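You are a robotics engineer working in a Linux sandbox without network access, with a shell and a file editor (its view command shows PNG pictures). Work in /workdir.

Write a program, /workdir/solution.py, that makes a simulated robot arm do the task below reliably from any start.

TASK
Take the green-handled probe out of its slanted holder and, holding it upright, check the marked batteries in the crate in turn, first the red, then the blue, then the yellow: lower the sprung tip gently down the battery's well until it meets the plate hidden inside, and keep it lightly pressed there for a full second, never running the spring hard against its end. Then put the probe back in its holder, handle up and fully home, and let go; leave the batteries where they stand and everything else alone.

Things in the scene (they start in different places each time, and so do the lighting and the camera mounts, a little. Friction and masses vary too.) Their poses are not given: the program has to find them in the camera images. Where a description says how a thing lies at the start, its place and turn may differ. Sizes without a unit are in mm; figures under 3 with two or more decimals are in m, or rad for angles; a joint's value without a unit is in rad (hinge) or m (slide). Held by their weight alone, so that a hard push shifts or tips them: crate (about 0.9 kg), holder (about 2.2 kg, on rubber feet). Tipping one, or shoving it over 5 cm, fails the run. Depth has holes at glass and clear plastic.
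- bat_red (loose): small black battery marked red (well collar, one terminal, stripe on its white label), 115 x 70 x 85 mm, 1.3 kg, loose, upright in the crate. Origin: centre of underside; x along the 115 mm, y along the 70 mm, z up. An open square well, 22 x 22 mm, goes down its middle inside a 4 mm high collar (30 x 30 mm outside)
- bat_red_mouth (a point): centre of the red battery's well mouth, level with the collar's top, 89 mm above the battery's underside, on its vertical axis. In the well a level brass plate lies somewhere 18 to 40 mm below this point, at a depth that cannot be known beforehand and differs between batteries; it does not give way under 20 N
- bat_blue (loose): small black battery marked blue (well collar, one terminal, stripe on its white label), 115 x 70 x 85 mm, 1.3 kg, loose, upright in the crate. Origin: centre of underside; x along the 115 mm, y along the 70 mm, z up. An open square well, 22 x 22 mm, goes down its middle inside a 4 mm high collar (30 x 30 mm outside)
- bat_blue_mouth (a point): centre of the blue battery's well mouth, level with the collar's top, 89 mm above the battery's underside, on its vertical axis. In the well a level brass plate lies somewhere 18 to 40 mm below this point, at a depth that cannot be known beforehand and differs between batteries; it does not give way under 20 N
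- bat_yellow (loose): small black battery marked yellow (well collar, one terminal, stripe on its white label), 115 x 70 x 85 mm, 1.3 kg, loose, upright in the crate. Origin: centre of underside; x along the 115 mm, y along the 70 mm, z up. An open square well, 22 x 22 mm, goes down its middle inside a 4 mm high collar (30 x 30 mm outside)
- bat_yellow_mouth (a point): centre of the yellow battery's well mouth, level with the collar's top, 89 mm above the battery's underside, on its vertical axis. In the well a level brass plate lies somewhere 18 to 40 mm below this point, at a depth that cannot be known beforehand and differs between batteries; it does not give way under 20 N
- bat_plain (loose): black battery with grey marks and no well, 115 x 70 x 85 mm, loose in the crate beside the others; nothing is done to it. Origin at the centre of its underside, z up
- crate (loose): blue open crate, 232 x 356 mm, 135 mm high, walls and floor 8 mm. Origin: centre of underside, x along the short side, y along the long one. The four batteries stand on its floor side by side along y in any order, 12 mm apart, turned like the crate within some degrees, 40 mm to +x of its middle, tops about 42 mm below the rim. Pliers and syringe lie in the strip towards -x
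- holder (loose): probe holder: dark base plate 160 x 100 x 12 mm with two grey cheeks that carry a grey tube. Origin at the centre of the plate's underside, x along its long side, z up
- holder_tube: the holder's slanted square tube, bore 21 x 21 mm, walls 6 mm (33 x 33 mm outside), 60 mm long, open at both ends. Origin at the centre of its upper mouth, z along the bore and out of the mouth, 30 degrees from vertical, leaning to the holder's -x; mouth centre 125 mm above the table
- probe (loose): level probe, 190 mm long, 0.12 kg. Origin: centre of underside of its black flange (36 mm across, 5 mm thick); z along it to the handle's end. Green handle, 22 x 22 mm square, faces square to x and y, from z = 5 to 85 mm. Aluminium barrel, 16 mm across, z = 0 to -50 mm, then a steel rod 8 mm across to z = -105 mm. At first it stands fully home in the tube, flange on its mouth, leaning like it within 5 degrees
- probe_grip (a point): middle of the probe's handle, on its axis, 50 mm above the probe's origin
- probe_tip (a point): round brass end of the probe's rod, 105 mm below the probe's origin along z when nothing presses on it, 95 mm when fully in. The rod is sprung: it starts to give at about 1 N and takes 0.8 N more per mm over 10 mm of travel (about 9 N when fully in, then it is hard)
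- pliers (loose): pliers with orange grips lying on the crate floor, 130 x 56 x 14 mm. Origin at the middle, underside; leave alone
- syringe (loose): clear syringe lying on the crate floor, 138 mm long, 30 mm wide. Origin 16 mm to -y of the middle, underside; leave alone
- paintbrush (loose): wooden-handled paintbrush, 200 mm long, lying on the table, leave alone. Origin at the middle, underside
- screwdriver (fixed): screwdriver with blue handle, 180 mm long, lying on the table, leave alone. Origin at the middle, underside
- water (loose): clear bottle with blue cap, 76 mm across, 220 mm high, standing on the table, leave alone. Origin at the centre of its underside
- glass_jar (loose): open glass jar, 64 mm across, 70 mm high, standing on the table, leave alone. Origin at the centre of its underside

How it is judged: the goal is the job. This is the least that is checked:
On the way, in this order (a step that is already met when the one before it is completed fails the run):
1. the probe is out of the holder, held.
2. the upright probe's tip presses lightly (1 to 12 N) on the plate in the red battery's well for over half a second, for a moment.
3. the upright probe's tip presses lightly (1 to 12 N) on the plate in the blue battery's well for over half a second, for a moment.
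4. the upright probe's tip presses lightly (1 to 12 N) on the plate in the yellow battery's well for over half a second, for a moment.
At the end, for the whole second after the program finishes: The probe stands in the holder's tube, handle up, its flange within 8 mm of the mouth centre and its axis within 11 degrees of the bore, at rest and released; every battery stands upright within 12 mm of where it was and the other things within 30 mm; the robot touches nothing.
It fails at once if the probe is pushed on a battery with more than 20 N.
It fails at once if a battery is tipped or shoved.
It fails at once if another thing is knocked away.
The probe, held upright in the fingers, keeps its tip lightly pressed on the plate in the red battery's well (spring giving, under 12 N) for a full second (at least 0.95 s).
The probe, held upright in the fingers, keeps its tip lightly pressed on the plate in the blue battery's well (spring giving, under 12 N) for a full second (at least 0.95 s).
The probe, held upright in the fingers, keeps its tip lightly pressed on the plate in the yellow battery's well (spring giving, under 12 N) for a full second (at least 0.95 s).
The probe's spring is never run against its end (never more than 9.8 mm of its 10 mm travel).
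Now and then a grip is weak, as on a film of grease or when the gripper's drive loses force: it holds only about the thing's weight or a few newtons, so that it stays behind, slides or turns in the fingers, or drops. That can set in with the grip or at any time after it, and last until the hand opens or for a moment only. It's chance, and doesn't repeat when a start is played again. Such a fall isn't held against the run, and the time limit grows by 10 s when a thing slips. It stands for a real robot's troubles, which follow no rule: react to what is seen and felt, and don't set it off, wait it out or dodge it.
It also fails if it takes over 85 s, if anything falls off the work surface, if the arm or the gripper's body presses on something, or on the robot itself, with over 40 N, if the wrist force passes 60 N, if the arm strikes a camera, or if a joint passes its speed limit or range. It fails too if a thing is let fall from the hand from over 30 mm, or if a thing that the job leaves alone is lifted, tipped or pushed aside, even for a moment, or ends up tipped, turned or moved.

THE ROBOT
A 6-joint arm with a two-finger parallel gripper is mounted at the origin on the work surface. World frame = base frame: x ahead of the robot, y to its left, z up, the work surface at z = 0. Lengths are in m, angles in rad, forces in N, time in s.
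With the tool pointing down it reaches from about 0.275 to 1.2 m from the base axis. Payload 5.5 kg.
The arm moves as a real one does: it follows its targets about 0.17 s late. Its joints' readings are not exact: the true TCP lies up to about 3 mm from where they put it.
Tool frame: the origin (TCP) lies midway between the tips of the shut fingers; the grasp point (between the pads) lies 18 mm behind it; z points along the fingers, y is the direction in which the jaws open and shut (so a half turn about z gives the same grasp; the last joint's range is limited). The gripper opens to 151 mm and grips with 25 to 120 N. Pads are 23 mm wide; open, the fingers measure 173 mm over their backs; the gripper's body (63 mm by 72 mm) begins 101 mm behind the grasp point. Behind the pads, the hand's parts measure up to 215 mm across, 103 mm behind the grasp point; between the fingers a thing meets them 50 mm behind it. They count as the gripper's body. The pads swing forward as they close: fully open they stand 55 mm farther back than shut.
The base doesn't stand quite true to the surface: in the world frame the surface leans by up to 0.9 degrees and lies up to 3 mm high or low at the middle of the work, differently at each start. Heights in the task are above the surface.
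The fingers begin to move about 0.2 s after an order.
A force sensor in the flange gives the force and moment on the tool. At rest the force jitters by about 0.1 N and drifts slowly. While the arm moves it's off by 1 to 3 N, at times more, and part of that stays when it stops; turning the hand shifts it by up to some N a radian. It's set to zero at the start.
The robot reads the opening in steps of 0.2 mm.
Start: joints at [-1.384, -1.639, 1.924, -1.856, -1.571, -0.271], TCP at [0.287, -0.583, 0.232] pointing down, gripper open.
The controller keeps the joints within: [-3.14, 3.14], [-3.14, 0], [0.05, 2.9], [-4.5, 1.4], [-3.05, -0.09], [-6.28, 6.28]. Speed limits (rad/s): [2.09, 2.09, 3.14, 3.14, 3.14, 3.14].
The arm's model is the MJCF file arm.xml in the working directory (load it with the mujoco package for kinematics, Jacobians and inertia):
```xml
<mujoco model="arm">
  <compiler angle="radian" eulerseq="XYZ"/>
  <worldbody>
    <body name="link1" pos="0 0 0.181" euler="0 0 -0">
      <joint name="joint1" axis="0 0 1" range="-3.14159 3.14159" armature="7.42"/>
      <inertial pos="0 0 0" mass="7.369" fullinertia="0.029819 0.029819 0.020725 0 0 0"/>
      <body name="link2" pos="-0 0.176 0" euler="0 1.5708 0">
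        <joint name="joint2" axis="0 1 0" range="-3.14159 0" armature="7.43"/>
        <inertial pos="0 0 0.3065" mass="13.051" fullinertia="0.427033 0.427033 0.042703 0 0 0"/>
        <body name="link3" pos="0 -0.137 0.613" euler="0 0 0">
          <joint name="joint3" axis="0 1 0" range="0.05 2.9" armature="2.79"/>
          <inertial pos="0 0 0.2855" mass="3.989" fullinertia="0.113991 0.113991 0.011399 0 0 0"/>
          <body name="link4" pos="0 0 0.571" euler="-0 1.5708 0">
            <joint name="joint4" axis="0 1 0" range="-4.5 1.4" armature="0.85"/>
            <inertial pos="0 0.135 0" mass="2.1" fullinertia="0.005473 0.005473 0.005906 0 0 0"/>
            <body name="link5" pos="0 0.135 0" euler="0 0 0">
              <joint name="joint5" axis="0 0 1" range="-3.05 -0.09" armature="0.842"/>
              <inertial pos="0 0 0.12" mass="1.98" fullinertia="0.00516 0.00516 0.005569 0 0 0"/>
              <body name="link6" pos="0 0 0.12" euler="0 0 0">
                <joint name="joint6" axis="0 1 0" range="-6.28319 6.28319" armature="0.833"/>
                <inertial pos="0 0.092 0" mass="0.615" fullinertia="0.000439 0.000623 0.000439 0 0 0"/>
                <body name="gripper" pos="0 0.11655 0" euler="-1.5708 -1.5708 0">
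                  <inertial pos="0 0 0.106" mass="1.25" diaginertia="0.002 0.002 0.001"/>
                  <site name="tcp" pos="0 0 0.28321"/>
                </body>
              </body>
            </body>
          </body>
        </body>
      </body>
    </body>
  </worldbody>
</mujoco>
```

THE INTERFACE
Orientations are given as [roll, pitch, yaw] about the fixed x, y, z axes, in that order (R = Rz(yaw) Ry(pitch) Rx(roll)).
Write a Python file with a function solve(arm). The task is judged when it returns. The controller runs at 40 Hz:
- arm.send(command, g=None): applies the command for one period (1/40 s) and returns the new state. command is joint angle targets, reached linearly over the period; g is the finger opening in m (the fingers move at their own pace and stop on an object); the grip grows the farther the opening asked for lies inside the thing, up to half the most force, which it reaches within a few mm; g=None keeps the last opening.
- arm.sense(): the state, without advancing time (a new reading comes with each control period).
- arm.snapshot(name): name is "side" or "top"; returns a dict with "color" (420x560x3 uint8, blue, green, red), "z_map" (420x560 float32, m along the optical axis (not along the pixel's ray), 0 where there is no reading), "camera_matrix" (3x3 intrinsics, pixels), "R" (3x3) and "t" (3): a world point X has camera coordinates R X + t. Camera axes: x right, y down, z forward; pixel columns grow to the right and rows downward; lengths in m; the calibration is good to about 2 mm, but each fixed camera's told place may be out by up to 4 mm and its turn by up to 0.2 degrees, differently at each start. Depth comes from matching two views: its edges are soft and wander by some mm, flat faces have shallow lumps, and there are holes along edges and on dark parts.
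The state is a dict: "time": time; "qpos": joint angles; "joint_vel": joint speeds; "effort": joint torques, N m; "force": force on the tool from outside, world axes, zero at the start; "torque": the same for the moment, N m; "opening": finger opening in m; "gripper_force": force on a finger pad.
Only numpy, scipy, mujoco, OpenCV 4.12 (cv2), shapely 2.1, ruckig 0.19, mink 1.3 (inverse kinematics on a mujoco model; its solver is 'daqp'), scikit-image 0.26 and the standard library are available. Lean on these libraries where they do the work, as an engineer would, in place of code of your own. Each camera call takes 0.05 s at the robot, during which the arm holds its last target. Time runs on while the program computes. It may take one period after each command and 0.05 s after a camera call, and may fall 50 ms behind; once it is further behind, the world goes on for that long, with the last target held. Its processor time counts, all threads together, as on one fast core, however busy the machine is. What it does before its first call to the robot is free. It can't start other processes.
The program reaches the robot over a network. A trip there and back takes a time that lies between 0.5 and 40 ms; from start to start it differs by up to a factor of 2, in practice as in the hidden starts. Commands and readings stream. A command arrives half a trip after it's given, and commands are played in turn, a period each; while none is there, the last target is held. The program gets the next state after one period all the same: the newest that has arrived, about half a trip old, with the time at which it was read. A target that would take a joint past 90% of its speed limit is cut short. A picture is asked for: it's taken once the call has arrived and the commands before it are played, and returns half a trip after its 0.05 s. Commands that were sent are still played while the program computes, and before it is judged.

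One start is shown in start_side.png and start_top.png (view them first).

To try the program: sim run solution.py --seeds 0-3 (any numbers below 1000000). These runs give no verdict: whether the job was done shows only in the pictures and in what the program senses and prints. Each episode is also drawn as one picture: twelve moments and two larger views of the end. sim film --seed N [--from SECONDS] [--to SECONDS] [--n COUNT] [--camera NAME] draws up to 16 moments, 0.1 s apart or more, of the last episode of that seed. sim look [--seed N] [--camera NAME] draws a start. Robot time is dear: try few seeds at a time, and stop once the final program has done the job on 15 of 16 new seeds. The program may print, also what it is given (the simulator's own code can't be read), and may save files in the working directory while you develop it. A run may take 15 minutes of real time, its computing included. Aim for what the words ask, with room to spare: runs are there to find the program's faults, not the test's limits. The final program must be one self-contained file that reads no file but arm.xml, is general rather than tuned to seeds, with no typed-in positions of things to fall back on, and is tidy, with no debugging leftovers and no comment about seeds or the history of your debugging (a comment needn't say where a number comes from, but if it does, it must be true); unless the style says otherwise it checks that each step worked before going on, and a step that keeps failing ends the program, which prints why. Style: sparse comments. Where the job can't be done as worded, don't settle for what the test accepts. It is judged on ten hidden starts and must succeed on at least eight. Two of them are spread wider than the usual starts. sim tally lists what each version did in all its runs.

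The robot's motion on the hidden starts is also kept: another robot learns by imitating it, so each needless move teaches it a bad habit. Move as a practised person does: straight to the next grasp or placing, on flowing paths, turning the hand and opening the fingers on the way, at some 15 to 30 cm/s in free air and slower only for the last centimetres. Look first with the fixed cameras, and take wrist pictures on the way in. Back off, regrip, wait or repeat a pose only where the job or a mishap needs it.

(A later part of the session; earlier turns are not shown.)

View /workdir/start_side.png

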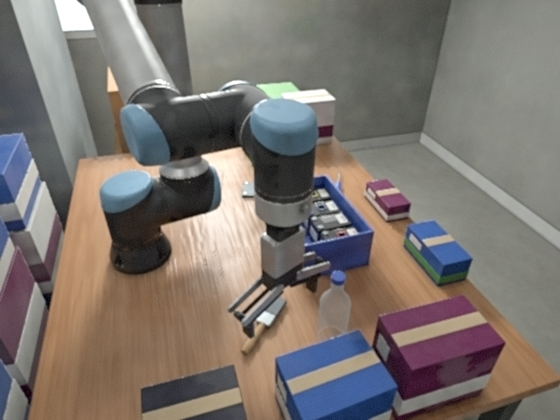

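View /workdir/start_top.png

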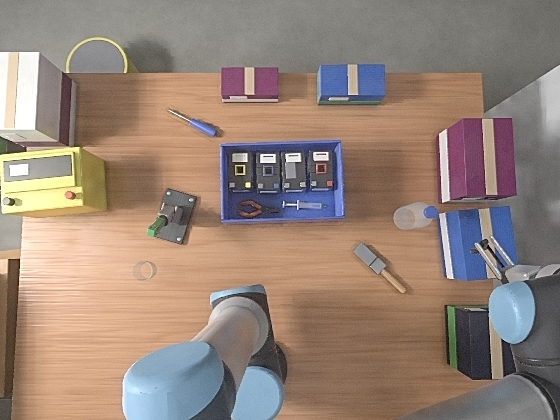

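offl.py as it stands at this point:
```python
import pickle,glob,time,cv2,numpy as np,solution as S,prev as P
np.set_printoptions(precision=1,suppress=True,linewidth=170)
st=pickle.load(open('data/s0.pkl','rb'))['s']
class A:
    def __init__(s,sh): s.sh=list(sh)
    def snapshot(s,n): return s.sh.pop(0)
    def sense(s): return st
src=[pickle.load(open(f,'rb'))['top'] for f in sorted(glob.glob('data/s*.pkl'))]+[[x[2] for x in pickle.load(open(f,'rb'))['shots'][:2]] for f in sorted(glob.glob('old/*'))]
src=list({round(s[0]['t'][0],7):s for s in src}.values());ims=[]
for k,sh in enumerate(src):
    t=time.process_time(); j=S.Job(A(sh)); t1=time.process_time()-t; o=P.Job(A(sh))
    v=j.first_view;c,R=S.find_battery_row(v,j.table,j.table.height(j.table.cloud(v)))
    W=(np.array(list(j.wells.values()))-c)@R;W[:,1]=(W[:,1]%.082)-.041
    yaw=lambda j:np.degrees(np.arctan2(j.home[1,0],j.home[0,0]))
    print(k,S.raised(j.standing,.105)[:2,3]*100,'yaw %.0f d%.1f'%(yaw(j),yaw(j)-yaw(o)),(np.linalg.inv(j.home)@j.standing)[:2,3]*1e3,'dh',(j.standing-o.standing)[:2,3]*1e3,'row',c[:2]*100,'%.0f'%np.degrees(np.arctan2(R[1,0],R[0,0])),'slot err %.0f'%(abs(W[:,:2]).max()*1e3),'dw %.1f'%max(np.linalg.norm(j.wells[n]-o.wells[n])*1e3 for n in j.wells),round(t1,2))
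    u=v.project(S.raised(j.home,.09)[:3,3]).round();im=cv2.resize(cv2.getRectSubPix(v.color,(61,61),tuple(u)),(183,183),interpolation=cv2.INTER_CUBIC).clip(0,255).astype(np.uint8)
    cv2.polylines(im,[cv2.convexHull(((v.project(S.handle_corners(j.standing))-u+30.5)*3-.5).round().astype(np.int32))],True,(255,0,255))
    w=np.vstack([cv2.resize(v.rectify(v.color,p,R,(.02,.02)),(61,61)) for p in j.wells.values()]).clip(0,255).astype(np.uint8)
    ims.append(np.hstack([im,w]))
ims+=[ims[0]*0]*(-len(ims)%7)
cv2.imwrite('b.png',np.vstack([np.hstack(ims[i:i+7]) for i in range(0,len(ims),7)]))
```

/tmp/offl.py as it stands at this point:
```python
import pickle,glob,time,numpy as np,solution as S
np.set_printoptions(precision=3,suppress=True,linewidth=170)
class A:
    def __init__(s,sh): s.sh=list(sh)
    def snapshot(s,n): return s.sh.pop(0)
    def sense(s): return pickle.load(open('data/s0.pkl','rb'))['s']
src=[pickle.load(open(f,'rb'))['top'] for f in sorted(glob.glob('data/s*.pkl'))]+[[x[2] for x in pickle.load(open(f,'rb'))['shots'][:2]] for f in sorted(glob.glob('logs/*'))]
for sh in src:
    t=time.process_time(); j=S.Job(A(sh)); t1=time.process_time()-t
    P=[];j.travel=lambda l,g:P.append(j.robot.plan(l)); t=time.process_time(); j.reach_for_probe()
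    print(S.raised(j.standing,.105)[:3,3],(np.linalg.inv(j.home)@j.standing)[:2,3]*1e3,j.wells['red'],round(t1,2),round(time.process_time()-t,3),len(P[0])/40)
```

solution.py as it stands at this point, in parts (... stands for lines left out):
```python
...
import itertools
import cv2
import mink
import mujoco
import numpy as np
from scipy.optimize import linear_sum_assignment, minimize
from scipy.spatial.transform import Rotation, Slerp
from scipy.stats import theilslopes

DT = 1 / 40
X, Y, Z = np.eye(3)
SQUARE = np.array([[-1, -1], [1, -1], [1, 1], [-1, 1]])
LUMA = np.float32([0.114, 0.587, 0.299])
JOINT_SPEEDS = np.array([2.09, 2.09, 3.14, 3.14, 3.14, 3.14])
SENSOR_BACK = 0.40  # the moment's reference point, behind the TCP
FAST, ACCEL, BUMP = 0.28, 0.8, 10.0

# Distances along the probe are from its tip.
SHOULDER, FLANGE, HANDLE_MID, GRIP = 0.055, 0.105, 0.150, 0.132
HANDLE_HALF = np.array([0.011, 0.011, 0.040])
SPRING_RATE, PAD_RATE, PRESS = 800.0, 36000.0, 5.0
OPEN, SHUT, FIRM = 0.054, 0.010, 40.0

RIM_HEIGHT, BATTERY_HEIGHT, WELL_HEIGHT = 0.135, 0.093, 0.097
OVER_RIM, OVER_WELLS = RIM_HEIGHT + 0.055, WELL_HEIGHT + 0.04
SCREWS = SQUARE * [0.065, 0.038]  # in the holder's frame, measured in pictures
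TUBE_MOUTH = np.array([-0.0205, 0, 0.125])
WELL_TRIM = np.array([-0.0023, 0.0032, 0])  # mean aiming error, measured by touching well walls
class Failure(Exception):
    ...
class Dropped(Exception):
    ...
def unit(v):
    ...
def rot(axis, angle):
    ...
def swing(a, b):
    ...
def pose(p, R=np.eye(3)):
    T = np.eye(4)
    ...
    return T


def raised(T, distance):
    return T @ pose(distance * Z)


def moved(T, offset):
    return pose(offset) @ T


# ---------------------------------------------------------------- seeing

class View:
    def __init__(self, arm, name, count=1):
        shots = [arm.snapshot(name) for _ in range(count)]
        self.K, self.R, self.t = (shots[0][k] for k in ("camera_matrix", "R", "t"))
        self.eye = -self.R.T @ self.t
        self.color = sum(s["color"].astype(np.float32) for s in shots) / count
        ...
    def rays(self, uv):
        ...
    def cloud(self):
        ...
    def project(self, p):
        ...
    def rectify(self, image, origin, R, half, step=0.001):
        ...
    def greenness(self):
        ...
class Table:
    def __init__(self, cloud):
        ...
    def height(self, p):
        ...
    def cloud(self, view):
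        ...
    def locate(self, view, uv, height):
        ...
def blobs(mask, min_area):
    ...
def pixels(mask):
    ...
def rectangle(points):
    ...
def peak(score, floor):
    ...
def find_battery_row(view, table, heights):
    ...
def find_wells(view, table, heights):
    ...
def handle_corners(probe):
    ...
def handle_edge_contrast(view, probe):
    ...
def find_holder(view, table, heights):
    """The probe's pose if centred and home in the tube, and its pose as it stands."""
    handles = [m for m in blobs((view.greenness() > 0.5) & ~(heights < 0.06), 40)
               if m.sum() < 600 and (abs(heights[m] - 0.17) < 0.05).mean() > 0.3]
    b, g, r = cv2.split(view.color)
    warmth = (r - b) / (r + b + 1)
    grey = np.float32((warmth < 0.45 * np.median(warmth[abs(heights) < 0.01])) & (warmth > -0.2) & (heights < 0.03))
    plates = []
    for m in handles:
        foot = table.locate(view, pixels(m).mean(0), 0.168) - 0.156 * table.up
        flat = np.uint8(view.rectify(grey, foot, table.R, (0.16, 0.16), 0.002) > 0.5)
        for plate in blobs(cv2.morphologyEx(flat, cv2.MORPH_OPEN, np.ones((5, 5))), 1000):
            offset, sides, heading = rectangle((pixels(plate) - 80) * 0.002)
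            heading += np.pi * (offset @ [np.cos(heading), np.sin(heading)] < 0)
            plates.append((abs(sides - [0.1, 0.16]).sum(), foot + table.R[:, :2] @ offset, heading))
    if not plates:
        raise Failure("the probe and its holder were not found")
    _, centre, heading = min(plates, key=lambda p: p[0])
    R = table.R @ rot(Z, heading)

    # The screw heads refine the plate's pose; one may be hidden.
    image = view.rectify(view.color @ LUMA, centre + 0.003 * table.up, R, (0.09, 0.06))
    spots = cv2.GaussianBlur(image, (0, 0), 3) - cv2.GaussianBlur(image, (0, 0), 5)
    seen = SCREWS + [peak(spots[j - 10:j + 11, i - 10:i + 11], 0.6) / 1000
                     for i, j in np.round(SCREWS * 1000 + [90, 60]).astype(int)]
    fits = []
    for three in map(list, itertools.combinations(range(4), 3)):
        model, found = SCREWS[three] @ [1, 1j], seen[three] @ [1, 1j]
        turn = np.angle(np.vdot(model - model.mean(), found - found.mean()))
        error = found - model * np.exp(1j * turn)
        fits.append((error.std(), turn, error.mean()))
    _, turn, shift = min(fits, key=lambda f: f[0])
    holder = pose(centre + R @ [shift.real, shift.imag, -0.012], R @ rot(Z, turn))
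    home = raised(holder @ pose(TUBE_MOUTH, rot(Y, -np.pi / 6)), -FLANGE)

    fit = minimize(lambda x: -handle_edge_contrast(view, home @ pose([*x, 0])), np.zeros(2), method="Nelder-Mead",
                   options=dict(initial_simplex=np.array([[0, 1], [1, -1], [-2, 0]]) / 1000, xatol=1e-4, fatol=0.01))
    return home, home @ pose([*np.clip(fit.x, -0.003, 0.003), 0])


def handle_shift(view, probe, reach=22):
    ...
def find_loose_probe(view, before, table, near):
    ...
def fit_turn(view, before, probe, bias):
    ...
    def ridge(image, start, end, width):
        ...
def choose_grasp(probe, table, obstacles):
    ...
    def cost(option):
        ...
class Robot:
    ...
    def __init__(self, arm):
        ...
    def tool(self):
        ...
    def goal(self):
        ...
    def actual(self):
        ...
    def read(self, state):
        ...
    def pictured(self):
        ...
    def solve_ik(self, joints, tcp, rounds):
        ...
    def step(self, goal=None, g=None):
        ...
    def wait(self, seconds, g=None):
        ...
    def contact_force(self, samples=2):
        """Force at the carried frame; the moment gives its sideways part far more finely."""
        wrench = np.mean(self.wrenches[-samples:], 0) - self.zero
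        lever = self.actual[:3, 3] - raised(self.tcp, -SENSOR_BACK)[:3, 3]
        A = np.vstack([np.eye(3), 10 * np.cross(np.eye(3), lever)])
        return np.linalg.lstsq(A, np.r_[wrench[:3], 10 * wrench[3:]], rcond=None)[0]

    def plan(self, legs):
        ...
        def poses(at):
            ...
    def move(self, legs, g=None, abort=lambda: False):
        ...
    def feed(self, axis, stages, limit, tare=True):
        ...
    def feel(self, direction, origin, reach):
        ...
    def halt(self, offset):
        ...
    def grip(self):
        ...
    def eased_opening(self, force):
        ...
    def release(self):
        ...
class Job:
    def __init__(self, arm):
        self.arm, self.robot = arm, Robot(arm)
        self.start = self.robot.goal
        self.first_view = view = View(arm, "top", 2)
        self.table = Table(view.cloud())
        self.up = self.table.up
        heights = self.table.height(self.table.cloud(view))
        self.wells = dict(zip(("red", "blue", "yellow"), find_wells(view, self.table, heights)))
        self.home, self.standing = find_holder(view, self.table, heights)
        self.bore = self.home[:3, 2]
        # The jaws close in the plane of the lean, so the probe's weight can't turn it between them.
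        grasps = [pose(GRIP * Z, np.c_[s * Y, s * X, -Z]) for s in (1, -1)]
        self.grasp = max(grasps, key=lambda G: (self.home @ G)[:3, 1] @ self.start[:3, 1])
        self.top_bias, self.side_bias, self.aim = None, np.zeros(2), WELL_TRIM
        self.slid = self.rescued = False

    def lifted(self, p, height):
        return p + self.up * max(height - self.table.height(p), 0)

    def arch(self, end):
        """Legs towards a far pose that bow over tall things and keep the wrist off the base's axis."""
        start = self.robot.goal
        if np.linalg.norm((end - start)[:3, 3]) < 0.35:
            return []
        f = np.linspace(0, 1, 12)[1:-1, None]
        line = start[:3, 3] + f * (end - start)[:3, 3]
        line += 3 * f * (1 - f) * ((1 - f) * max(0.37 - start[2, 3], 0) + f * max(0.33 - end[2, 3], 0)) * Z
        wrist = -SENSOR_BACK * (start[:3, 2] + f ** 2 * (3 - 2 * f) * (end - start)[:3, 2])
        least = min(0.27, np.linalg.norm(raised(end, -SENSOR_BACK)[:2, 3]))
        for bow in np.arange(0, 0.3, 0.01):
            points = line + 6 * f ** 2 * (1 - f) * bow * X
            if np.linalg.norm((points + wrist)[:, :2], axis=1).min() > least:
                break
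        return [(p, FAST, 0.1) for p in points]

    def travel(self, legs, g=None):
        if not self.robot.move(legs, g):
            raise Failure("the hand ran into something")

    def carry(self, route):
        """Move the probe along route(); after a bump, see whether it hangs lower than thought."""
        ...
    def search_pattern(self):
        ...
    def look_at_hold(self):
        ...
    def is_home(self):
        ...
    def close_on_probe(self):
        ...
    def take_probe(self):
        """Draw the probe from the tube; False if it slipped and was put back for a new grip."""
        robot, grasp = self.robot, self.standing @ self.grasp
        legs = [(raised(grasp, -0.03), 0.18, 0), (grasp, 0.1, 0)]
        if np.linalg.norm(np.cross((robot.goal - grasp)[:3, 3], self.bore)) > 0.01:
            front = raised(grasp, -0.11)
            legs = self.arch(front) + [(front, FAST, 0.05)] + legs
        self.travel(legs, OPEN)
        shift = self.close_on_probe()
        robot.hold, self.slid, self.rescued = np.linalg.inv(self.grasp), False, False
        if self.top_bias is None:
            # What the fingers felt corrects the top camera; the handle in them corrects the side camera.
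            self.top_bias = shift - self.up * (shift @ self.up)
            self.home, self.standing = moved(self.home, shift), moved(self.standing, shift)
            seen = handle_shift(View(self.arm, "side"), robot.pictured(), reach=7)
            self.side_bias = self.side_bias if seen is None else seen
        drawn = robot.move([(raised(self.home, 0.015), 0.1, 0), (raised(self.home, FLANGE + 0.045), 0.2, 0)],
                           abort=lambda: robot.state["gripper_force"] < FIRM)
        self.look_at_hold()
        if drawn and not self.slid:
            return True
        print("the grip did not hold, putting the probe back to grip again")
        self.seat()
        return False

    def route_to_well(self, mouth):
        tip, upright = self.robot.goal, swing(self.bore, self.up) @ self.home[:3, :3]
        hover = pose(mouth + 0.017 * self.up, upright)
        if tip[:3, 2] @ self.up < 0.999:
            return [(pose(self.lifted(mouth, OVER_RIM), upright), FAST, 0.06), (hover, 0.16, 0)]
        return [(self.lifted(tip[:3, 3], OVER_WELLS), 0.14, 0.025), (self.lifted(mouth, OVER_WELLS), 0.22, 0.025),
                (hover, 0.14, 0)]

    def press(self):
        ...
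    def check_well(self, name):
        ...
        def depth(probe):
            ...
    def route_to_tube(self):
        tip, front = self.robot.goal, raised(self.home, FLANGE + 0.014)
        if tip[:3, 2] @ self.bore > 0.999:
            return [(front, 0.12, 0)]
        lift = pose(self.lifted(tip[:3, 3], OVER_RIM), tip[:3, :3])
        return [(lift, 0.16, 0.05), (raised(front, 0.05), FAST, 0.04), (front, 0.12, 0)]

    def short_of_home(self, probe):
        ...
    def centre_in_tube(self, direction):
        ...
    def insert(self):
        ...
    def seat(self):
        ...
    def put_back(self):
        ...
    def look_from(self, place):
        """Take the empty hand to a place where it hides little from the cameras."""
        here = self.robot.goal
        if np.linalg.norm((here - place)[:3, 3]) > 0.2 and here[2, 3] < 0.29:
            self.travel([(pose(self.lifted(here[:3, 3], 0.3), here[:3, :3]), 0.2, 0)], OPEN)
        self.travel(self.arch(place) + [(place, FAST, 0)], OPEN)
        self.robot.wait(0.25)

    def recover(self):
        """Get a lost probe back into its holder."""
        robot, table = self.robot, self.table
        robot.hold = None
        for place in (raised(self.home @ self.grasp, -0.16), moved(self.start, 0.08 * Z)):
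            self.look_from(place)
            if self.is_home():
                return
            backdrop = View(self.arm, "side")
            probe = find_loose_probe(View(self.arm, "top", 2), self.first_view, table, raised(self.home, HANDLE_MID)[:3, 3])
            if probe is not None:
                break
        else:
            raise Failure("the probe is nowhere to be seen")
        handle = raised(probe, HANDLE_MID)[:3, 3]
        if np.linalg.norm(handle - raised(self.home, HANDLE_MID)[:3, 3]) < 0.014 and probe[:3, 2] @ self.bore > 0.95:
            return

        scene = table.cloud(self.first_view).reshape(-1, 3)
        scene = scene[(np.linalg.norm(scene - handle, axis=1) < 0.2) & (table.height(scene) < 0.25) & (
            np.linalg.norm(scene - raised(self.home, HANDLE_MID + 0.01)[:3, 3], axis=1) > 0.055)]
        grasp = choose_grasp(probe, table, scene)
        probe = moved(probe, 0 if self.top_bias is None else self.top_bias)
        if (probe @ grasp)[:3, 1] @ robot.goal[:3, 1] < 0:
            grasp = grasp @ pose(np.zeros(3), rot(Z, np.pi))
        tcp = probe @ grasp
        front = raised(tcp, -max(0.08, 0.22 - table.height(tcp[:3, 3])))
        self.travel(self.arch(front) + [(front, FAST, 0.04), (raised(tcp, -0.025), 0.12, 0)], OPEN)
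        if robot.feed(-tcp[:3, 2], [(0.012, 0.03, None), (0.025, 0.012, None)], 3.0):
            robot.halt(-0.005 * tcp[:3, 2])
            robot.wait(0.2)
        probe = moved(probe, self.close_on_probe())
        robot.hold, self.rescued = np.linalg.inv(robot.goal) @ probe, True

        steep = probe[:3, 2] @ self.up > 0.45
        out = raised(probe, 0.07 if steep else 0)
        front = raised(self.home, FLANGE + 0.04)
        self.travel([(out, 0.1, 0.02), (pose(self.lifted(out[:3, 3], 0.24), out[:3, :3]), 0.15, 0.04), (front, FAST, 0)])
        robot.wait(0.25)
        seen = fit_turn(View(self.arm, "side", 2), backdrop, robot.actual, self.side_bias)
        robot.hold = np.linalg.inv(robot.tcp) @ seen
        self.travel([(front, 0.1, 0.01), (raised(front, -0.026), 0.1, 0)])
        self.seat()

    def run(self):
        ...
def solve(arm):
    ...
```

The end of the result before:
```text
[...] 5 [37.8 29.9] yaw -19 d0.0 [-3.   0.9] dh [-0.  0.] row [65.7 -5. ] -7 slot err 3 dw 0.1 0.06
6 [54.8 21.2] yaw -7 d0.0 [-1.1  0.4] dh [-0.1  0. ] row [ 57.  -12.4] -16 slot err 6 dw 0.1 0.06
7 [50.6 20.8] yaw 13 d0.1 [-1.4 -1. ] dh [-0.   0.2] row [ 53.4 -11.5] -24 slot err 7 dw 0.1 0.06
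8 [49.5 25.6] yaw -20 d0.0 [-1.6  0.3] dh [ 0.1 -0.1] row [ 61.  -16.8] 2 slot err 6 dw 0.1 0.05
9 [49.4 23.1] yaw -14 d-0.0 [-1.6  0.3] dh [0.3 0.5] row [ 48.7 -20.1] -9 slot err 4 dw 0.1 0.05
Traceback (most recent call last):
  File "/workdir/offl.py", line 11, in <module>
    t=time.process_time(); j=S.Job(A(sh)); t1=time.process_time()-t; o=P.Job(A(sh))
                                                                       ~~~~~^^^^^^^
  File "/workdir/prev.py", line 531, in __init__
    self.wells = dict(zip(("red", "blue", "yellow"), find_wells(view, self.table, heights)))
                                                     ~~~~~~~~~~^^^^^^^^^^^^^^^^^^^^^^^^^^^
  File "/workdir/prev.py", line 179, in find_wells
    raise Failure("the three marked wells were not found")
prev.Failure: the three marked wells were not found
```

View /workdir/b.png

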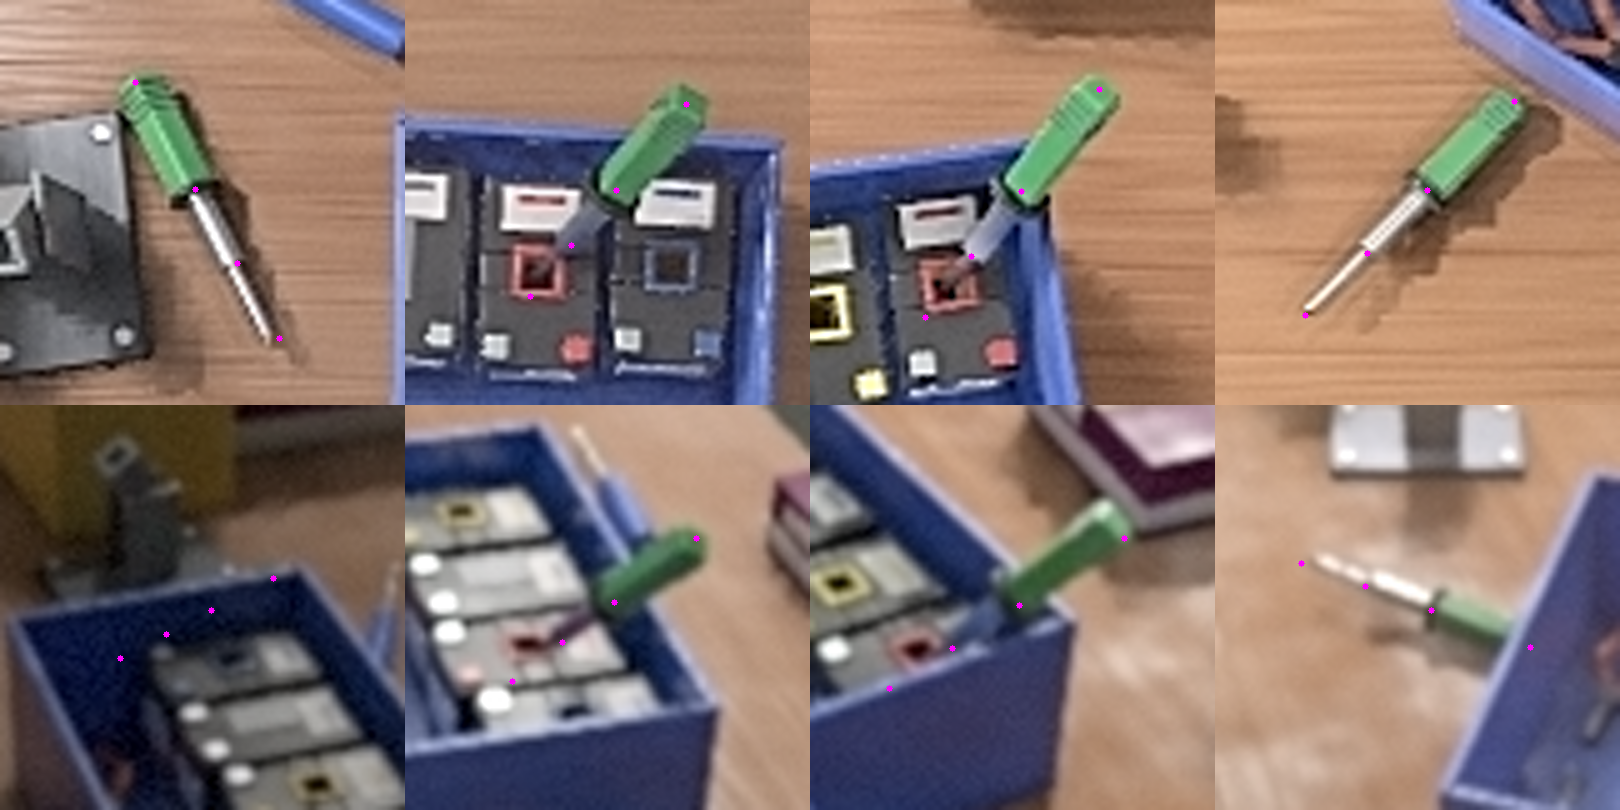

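```bash
cd /workdir; python - <<'E'
s=open('offl.py').read()
s=s.replace("; o=P.Job(A(sh))\n","\n    try: o=P.Job(A(sh))\n    except Exception: o=j; print('old failed')\n")
open('offl.py','w').write(s)
E
OMP_NUM_THREADS=1 python offl.py
```

View /workdir/b.png

```text
0 [41.8 32.1] yaw 9 d-0.2 [-2.2  0.5] dh [ 0.2 -0.3] row [ 57.2 -22.9] -12 slot err 7 dw 0.0 0.05
1 [34.6 30.5] yaw -4 d-0.0 [-3.   1.2] dh [ 0. -0.] row [ 67.3 -11.7] -10 slot err 5 dw 0.1 0.05
2 [52.4 20.2] yaw -18 d0.0 [-0.5  0.5] dh [-0.  0.] row [ 66.4 -22.9] -18 slot err 7 dw 0.1 0.05
3 [50.7 28.1] yaw -14 d-0.0 [-1.  -0.1] dh [0.2 0. ] row [50.1 -5. ] -4 slot err 2 dw 0.1 0.05
4 [44.7 33.6] yaw -13 d0.2 [-1.2  0.4] dh [-0.   0.2] row [59.3  0.1] 21 slot err 3 dw 0.1 0.05
5 [37.8 29.9] yaw -19 d0.0 [-3.   0.9] dh [-0.  0.] row [65.7 -5. ] -7 slot err 3 dw 0.1 0.05
6 [54.8 21.2] yaw -7 d0.0 [-1.1  0.4] dh [-0.1  0. ] row [ 57.  -12.4] -16 slot err 6 dw 0.1 0.05
7 [50.6 20.8] yaw 13 d0.1 [-1.4 -1. ] dh [-0.   0.2] row [ 53.4 -11.5] -24 slot err 7 dw 0.1 0.05
8 [49.5 25.6] yaw -20 d0.0 [-1.6  0.3] dh [ 0.1 -0.1] row [ 61.  -16.8] 2 slot err 6 dw 0.1 0.05
9 [49.4 23.1] yaw -14 d-0.0 [-1.6  0.3] dh [0.3 0.5] row [ 48.7 -20.1] -9 slot err 4 dw 0.1 0.05
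old failed
10 [59.2 20.8] yaw -13 d0.0 [-2.5  0.1] dh [0. 0.] row [67. -9.] 4 slot err 5 dw 0.0 0.05
old failed
11 [52.1 34.9] yaw -17 d0.0 [-1.2 -0.3] dh [0. 0.] row [65.9 -9.5] -21 slot err 5 dw 0.0 0.05
12 [55.9 28.6] yaw 8 d-0.0 [-1.5 -0.2] dh [ 0.1 -0.1] row [ 62.3 -12.9] 3 slot err 2 dw 0.1 0.05
13 [45.  23.7] yaw -4 d0.1 [-0.6  2.1] dh [0.2 0.1] row [ 55.4 -21.7] -30 slot err 7 dw 0.1 0.05
14 [56.6 13.1] yaw 17 d0.1 [-0.7 -0.3] dh [-0.1  0.2] row [ 68.4 -16.2] 1 slot err 3 dw 0.1 0.05
15 [39.5 34.7] yaw 1 d-0.0 [-1.6  0.4] dh [-0.1  0.1] row [ 66.2 -18.4] -21 slot err 6 dw 0.1 0.05
16 [53.1 34.5] yaw -5 d-0.0 [-1.3 -0.1] dh [0. 0.] row [ 57.  -11.1] 1 slot err 4 dw 0.1 0.05
17 [44.1 16. ] yaw 2 d-0.0 [-3.   0.7] dh [-0. -0.] row [ 66.3 -18.2] -12 slot err 9 dw 0.0 0.05
18 [41.6 21.8] yaw -3 d95.7 [-1.8 -0.2] dh [-2.3 34.4] row [ 53.3 -18.1] 4 slot err 2 dw 0.1 0.05
19 [52.  15.7] yaw 7 d-0.0 [ 0.3 -1.3] dh [-0. -0.] row [ 64.9 -22.3] 8 slot err 4 dw 0.1 0.05
20 [48.6 28.4] yaw 7 d-0.0 [-1.7  0.6] dh [0. 0.] row [ 55.4 -17.8] -29 slot err 2 dw 0.1 0.05
21 [47.2 11.1] yaw 19 d-0.0 [-1.8 -0.3] dh [ 0. -0.] row [ 60.6 -26.9] -30 slot err 6 dw 0.1 0.05
22 [50.7 27.9] yaw -9 d0.1 [-0.5  0.1] dh [0.1 0.2] row [ 58.6 -18. ] -29 slot err 2 dw 0.1 0.05
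23 [55.8 22.3] yaw -5 d0.0 [-0.4 -0.5] dh [ 0.2 -0.1] row [ 48.4 -17.1] -2 slot err 3 dw 0.1 0.05
24 [41.2 18.7] yaw 16 d-0.0 [-2.1  0.6] dh [0. 0.] row [ 51.  -13.1] -28 slot err 3 dw 0.0 0.05
25 [47.2 28.7] yaw -9 d-0.0 [-3.   0.6] dh [-0. -0.] row [ 49.8 -15.2] -3 slot err 3 dw 0.1 0.05
26 [46.5 29.3] yaw 1 d-0.0 [-3.   0.4] dh [0. 0.] row [ 60.5 -20.7] -11 slot err 5 dw 0.1 0.05
27 [53.3 32.1] yaw -5 d-0.5 [-1.3 -0.7] dh [-0.  -0.8] row [64.  -6.6] 9 slot err 3 dw 0.1 0.05
28 [42.3 25. ] yaw 16 d-0.0 [-1.9 -1. ] dh [ 0.  -0.1] row [ 57.  -12.6] -3 slot err 3 dw 0.1 0.05
29 [52.2 38.7] yaw -4 d-0.1 [-2.2  0. ] dh [ 0.  -0.2] row [58.4 -0.4] 19 slot err 3 dw 0.1 0.05
30 [46.3 20.3] yaw 20 d0.0 [-0.8  0. ] dh [ 0.  -0.1] row [ 52.9 -19.6] -28 slot err 3 dw 0.1 0.05
31 [55.3 30.1] yaw 1 d-0.0 [-2.3  1.4] dh [0. 0.] row [48.3 -8.4] -17 slot err 3 dw 0.1 0.05
32 [52.8 30.1] yaw -15 d-0.3 [-0.9 -1.4] dh [-0.  -0.5] row [ 61.8 -20. ] -34 slot err 7 dw 0.1 0.05
33 [53.9 32.1] yaw 16 d-0.3 [-1.8 -0.5] dh [ 0.3 -0.4] row [57.6 -7.8] -13 slot err 4 dw 0.1 0.05
34 [37.6 38.4] yaw -20 d-0.0 [-0.8 -0.2] dh [-0.1 -0.1] row [57.6 -3.3] -2 slot err 4 dw 0.1 0.05
35 [45.8 29.9] yaw -15 d-0.0 [-3.   0.6] dh [ 0. -0.] row [ 56.4 -10.4] 9 slot err 5 dw 0.1 0.05
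36 [51.2 39.3] yaw 9 d0.0 [-1.9 -0.2] dh [ 0.  -0.1] row [52.5 -1.8] 1 slot err 4 dw 0.1 0.05
37 [56.4 32.2] yaw 13 d-0.2 [-1.1 -0.6] dh [ 0.1 -0.2] row [ 62.8 -21.6] -19 slot err 5 dw 0.1 0.05
38 [51.5 15.6] yaw -4 d0.3 [-1.4  2.6] dh [0.1 0.3] row [ 51.5 -15.9] -23 slot err 5 dw 0.1 0.05
```

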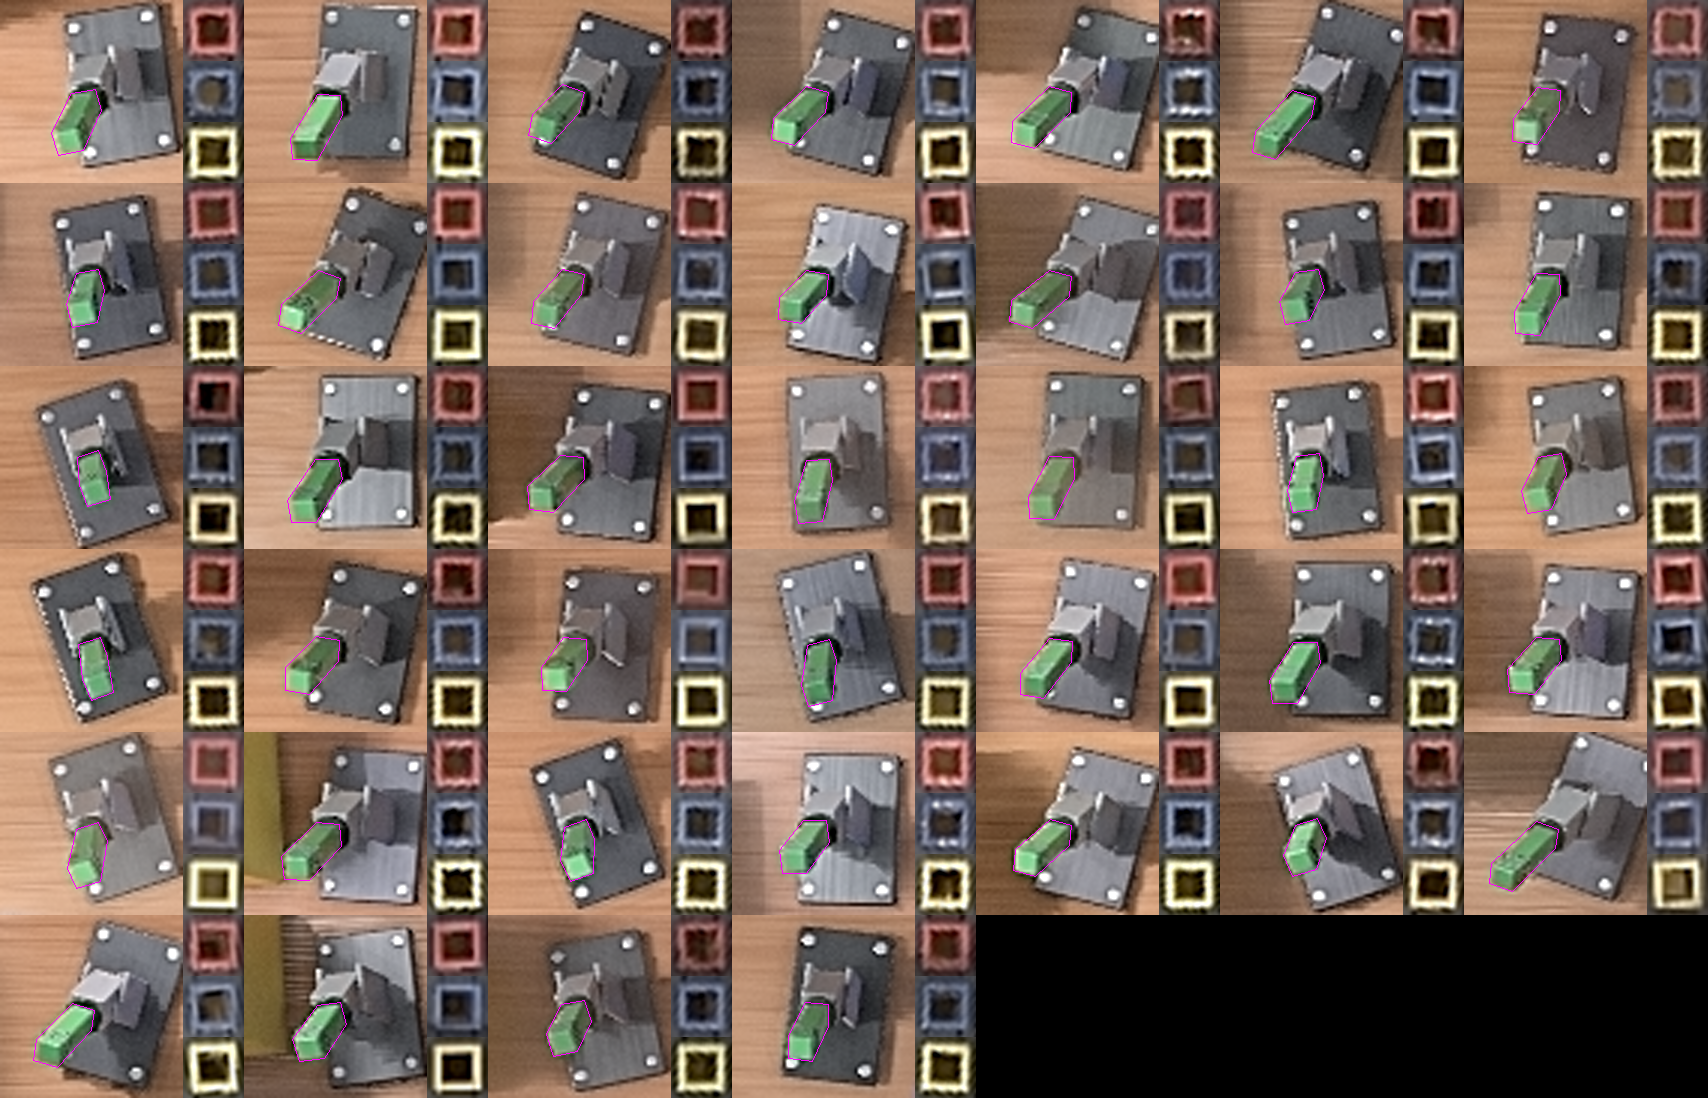

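```bash
cd /workdir; cp solution.py prev.py; python - <<'E'
s=open('solution.py').read()
a=s.index("    warmth = (r - b)"); b=s.index("    # The screw heads")
s=s[:a]+'''    coolness = np.clip((b - r) / (r + b + 1), -0.25, 0)
    outline = np.pad(np.ones((50, 80), np.float32), 7)
    plates = []
    for mask, heading in itertools.product(handles, np.radians(np.arange(0, 360, 3))):
        R = table.R @ rot(Z, heading)
        guess = table.locate(view, pixels(mask).mean(0), 0.168) + R @ [0.046, 0, -0.156]
        match = cv2.matchTemplate(view.rectify(coolness, guess, R, (0.102, 0.072), 0.002), outline, cv2.TM_CCOEFF_NORMED)
        plates.append((match.max(), guess + R[:, :2] @ peak(match, 0.95) * 0.002, R))
    if not plates:
        raise Failure("the probe was not found")
    quality, centre, R = max(plates, key=lambda p: p[0])
    if quality < 0.4:
        raise Failure("the holder was not found")

'''+s[b:]
s=s.replace("handles = [m for m in blobs(","handles = [pixels(m).mean(0) for m in blobs(").replace("for mask, heading in itertools.product(handles","for handle, heading in itertools.product(handles").replace("table.locate(view, pixels(mask).mean(0), 0.168)","table.locate(view, handle, 0.168)")
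s=s.replace("    return home, home @ pose([*np.clip(fit.x, -0.003, 0.003), 0])","""    standing = home @ pose([*np.clip(fit.x, -0.003, 0.003) * [1, 0.5], 0])
    # The probe rests somewhere between the bore's middle and its lower wall.
    return standing @ pose(0.0013 * X), standing""")

a=s.index("        # The jaws close in the plane"); b=s.index("        self.top_bias, self.side_bias")
s=s[:a]+"        self.grasp = self.holder_grasp()\n"+s[b:]
a=s.index("    def arch(self, end):"); b=s.index("    def travel(self")
s=s[:a]+'''    def holder_grasp(self):
        """Jaws in the plane of the lean, so the probe's weight can't turn it between them.

        The hand is in line with the probe unless that would bring the wrist too near the base's axis.
        """
        s = 1 if self.home[:3, 0] @ self.start[:3, 1] > 0 else -1
        for slant in sorted(np.radians(np.arange(-40, 41, 5)), key=abs):
            grasp = raised(pose(HANDLE_MID * Z, rot(X, slant) @ np.c_[s * Y, s * X, -Z]), GRIP_DEPTH)
            if np.linalg.norm(wrist(raised(self.home, FLANGE + 0.065) @ grasp)[:2]) > WRIST_RADIUS:
                return grasp
        raise Failure("the holder stands too near the arm's base")

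    def arch(self, start, end, height=0.0):
        """Legs between two poses that rise over tall things and keep the wrist off the base's axis."""
        f = np.linspace(0, 1, 10)[1:-1, None]
        a, b = start[:3, 3], end[:3, 3]
        line = a + f * (b - a) + 3 * f * (1 - f) * ((1 - f) * max(height - a[2], 0) + f * max(height - b[2], 0)) * Z
        wa, wb = (wrist(T @ np.linalg.inv(self.robot.tool)) for T in (start, end))
        wrists = line + wa - a + f ** 2 * (3 - 2 * f) * (wb - b - wa + a)
        ra, rb = np.linalg.norm([wa[:2], wb[:2]], axis=1)
        shape = 6 * f * (1 - f) * (f if rb < ra else 1 - f) * X
        for bow in np.arange(0, 0.3, 0.01):
            if np.linalg.norm((wrists + bow * shape)[:, :2], axis=1).min() > min(WRIST_RADIUS, ra, rb):
                break
        return [(p, FAST, 0.1) for p in line + bow * shape] if bow or height else []

    def fly(self, end, corner=0.0):
        """Legs that take the empty hand to a pose."""
        start = self.robot.goal
        return self.arch(start, end, 0.36 * (np.linalg.norm((end - start)[:3, 3]) > 0.35)) + [(end, FAST, corner)]

'''+s[b:]
s=s.replace('''def moved(T, offset):
    return pose(offset) @ T
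''','''def moved(T, offset):
    return pose(offset) @ T


def wrist(tcp):
    return raised(tcp, -WRIST_BACK)[:3, 3]
''')
s=s.replace("SENSOR_BACK = 0.40  # the moment's reference point, behind the TCP","WRIST_BACK, WRIST_RADIUS = 0.40, 0.25  # the wrist, about which the moment is read, lies behind the TCP")
s=s.replace("raised(self.tcp, -SENSOR_BACK)[:3, 3]","wrist(self.tcp)")
s=s.replace("SHOULDER, FLANGE, HANDLE_MID, GRIP = 0.055, 0.105, 0.150, 0.132","SHOULDER, FLANGE, HANDLE_MID = 0.055, 0.105, 0.150").replace("OPEN, SHUT, FIRM = 0.054, 0.010, 40.0","OPEN, SHUT, FIRM, GRIP_DEPTH = 0.054, 0.010, 40.0, 0.018")
s=s.replace('''[:3, 3], self.bore)) > 0.01:
            front = raised(grasp, -0.11)
            legs = self.arch(front) + [(front, FAST, 0.05)] + legs''','''[:3, 3], grasp[:3, 2])) > 0.01:
            legs = self.fly(raised(grasp, -0.11), 0.05) + legs''')
s=s.replace("            return [(pose(self.lifted(mouth, OVER_RIM), upright), FAST, 0.06), (hover, 0.16, 0)]","""            above = pose(self.lifted(mouth, OVER_RIM), upright)
            return self.arch(tip, above) + [(above, FAST, 0.06), (hover, 0.16, 0)]""")
s=s.replace('''        return [(lift, 0.16, 0.05), (raised(front, 0.05), FAST, 0.04), (front, 0.12, 0)]''','''        lined_up = raised(front, 0.05)
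        return [(lift, 0.16, 0.05)] + self.arch(lift, lined_up) + [(lined_up, FAST, 0.04), (front, 0.12, 0)]''')
s=s.replace("self.travel(self.arch(place) + [(place, FAST, 0)], OPEN)","self.travel(self.fly(place), OPEN)").replace("self.arch(front) + [(front, FAST, 0.04), (raised(tcp","self.fly(front, 0.04) + [(raised(tcp")
s=s.replace('''        front = raised(self.home, FLANGE + 0.04)
        self.travel([(out, 0.1, 0.02), (pose(self.lifted(out[:3, 3], 0.24), out[:3, :3]), 0.15, 0.04), (front, FAST, 0)])''','''        lift, front = pose(self.lifted(out[:3, 3], 0.24), out[:3, :3]), raised(self.home, FLANGE + 0.04)
        self.travel([(out, 0.1, 0.02), (lift, 0.15, 0.04)] + self.arch(lift, front) + [(front, FAST, 0)])''')
open('solution.py','w').write(s)
E
sed -i 's/^    print(k,/    if abs(yaw(j)-yaw(o))>.4 or t1>.15 or abs(j.standing-o.standing)[:2,3].max()>.0008: print(k,/' offl.py; sed 's/^    if quality < 0.4:/    print("q%.2f"%quality,end=" ")\n&/' solution.py > /tmp/solution.py; cp offl.py prev.py /tmp; OMP_NUM_THREADS=1 python /tmp/offl.py
cat > sweep.py <<'E'
import pickle,numpy as np,solution as S,itertools
np.set_printoptions(precision=2,suppress=True,linewidth=170)
d=pickle.load(open('data/s0.pkl','rb'))
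class A:
    def __init__(s): s.sh=list(d['top'])
    def snapshot(s,n): return s.sh.pop(0)
    def sense(s): return d['s']
j=S.Job(A());r=j.robot;q0=r.joints.q;T0=r.goal
rng=np.random.default_rng(0);res=[]
def go(legs,g=None):
    P=r.plan(legs);q=[]
    for p in P: r.tcp_goal=p@np.linalg.inv(r.tool);q.append(r.solve_ik(r.joints,r.tcp_goal,2))
    Q.extend(q);D.append(len(P)/40)
for n in range(150):
    x,y,yaw=rng.uniform(.3,.66),rng.uniform(.05,.46),rng.uniform(-40,40)
    j.home=j.standing=S.raised(S.pose([x,y,.125],S.rot(S.Z,np.radians(yaw))@S.rot(S.Y,-np.pi/6)),-.105);j.bore=j.home[:3,2]
    r.hold=None;r.joints.update(q0);r.tcp_goal=T0;Q=[];D=[]
    W=[np.array([rng.uniform(.4,.78),rng.uniform(-.42,.1),.097]) for _ in range(2)]
    try:
        j.grasp=j.holder_grasp();g=j.standing@j.grasp
        go(j.fly(S.raised(g,-.11),.05)+[(S.raised(g,-.03),.18,0),(g,.1,0)]);r.hold=np.linalg.inv(j.grasp)
        go([(S.raised(j.home,.15),.2,0)]);go(j.route_to_well(W[0]));go(j.route_to_well(W[1]));go(j.route_to_tube());go([(j.home,.1,0)]);r.hold=None;go([(S.raised(g,-.16),.2,0)])
        Q=np.array(Q);res.append([(abs(np.diff(Q,axis=0))*40/S.JOINT_SPEEDS).max(),*D[:5],np.degrees(np.arccos(-j.grasp[2,2])),*Q.min(0),*Q.max(0)])
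    except S.Failure as e: print(np.array([x,y,yaw]),len(D),e)
res=np.array(res);print(res.min(0),res.max(0),np.median(res,0),sep='\n')
E
OMP_NUM_THREADS=1 python sweep.py
```

```text
q0.86 q0.89 q0.89 q0.86 q0.85 q0.86 q0.86 q0.92 q0.87 q0.85 q0.90 q0.84 q0.89 q0.89 13 [45.  23.7] yaw -5 d-0.9 [-1.3 -0. ] dh [-0.1 -1.3] row [ 55.4 -21.7] -30 slot err 7 dw 0.0 0.11
q0.93 q0.86 q0.83 q0.89 q0.85 q0.91 q0.83 q0.90 q0.86 q0.86 q0.94 q0.89 q0.87 q0.86 q0.86 q0.85 q0.90 q0.88 q0.86 q0.89 q0.85 q0.89 q0.84 q0.86 q0.89 38 [51.5 15.6] yaw -5 d-1.6 [-1.3 -0. ] dh [ 0.  -1.9] row [ 51.5 -15.9] -23 slot err 5 dw 0.0 0.1
[ 0.32  3.45  1.1   1.32  0.8   1.68  0.   -1.42 -2.57  1.22 -2.76 -2.42 -0.61 -0.74 -1.64  2.28 -1.75 -1.43  0.33]
[ 0.81  5.3   1.1   4.03  3.23  4.42 40.   -1.38 -2.17  1.92 -1.86 -1.57 -0.27  1.16 -1.15  2.73 -0.75 -0.94  3.3 ]
[ 0.56  4.47  1.1   2.6   1.8   3.06  0.   -1.38 -2.48  1.72 -2.59 -1.81 -0.27  0.43 -1.54  2.48 -1.57 -1.29  1.96]
```

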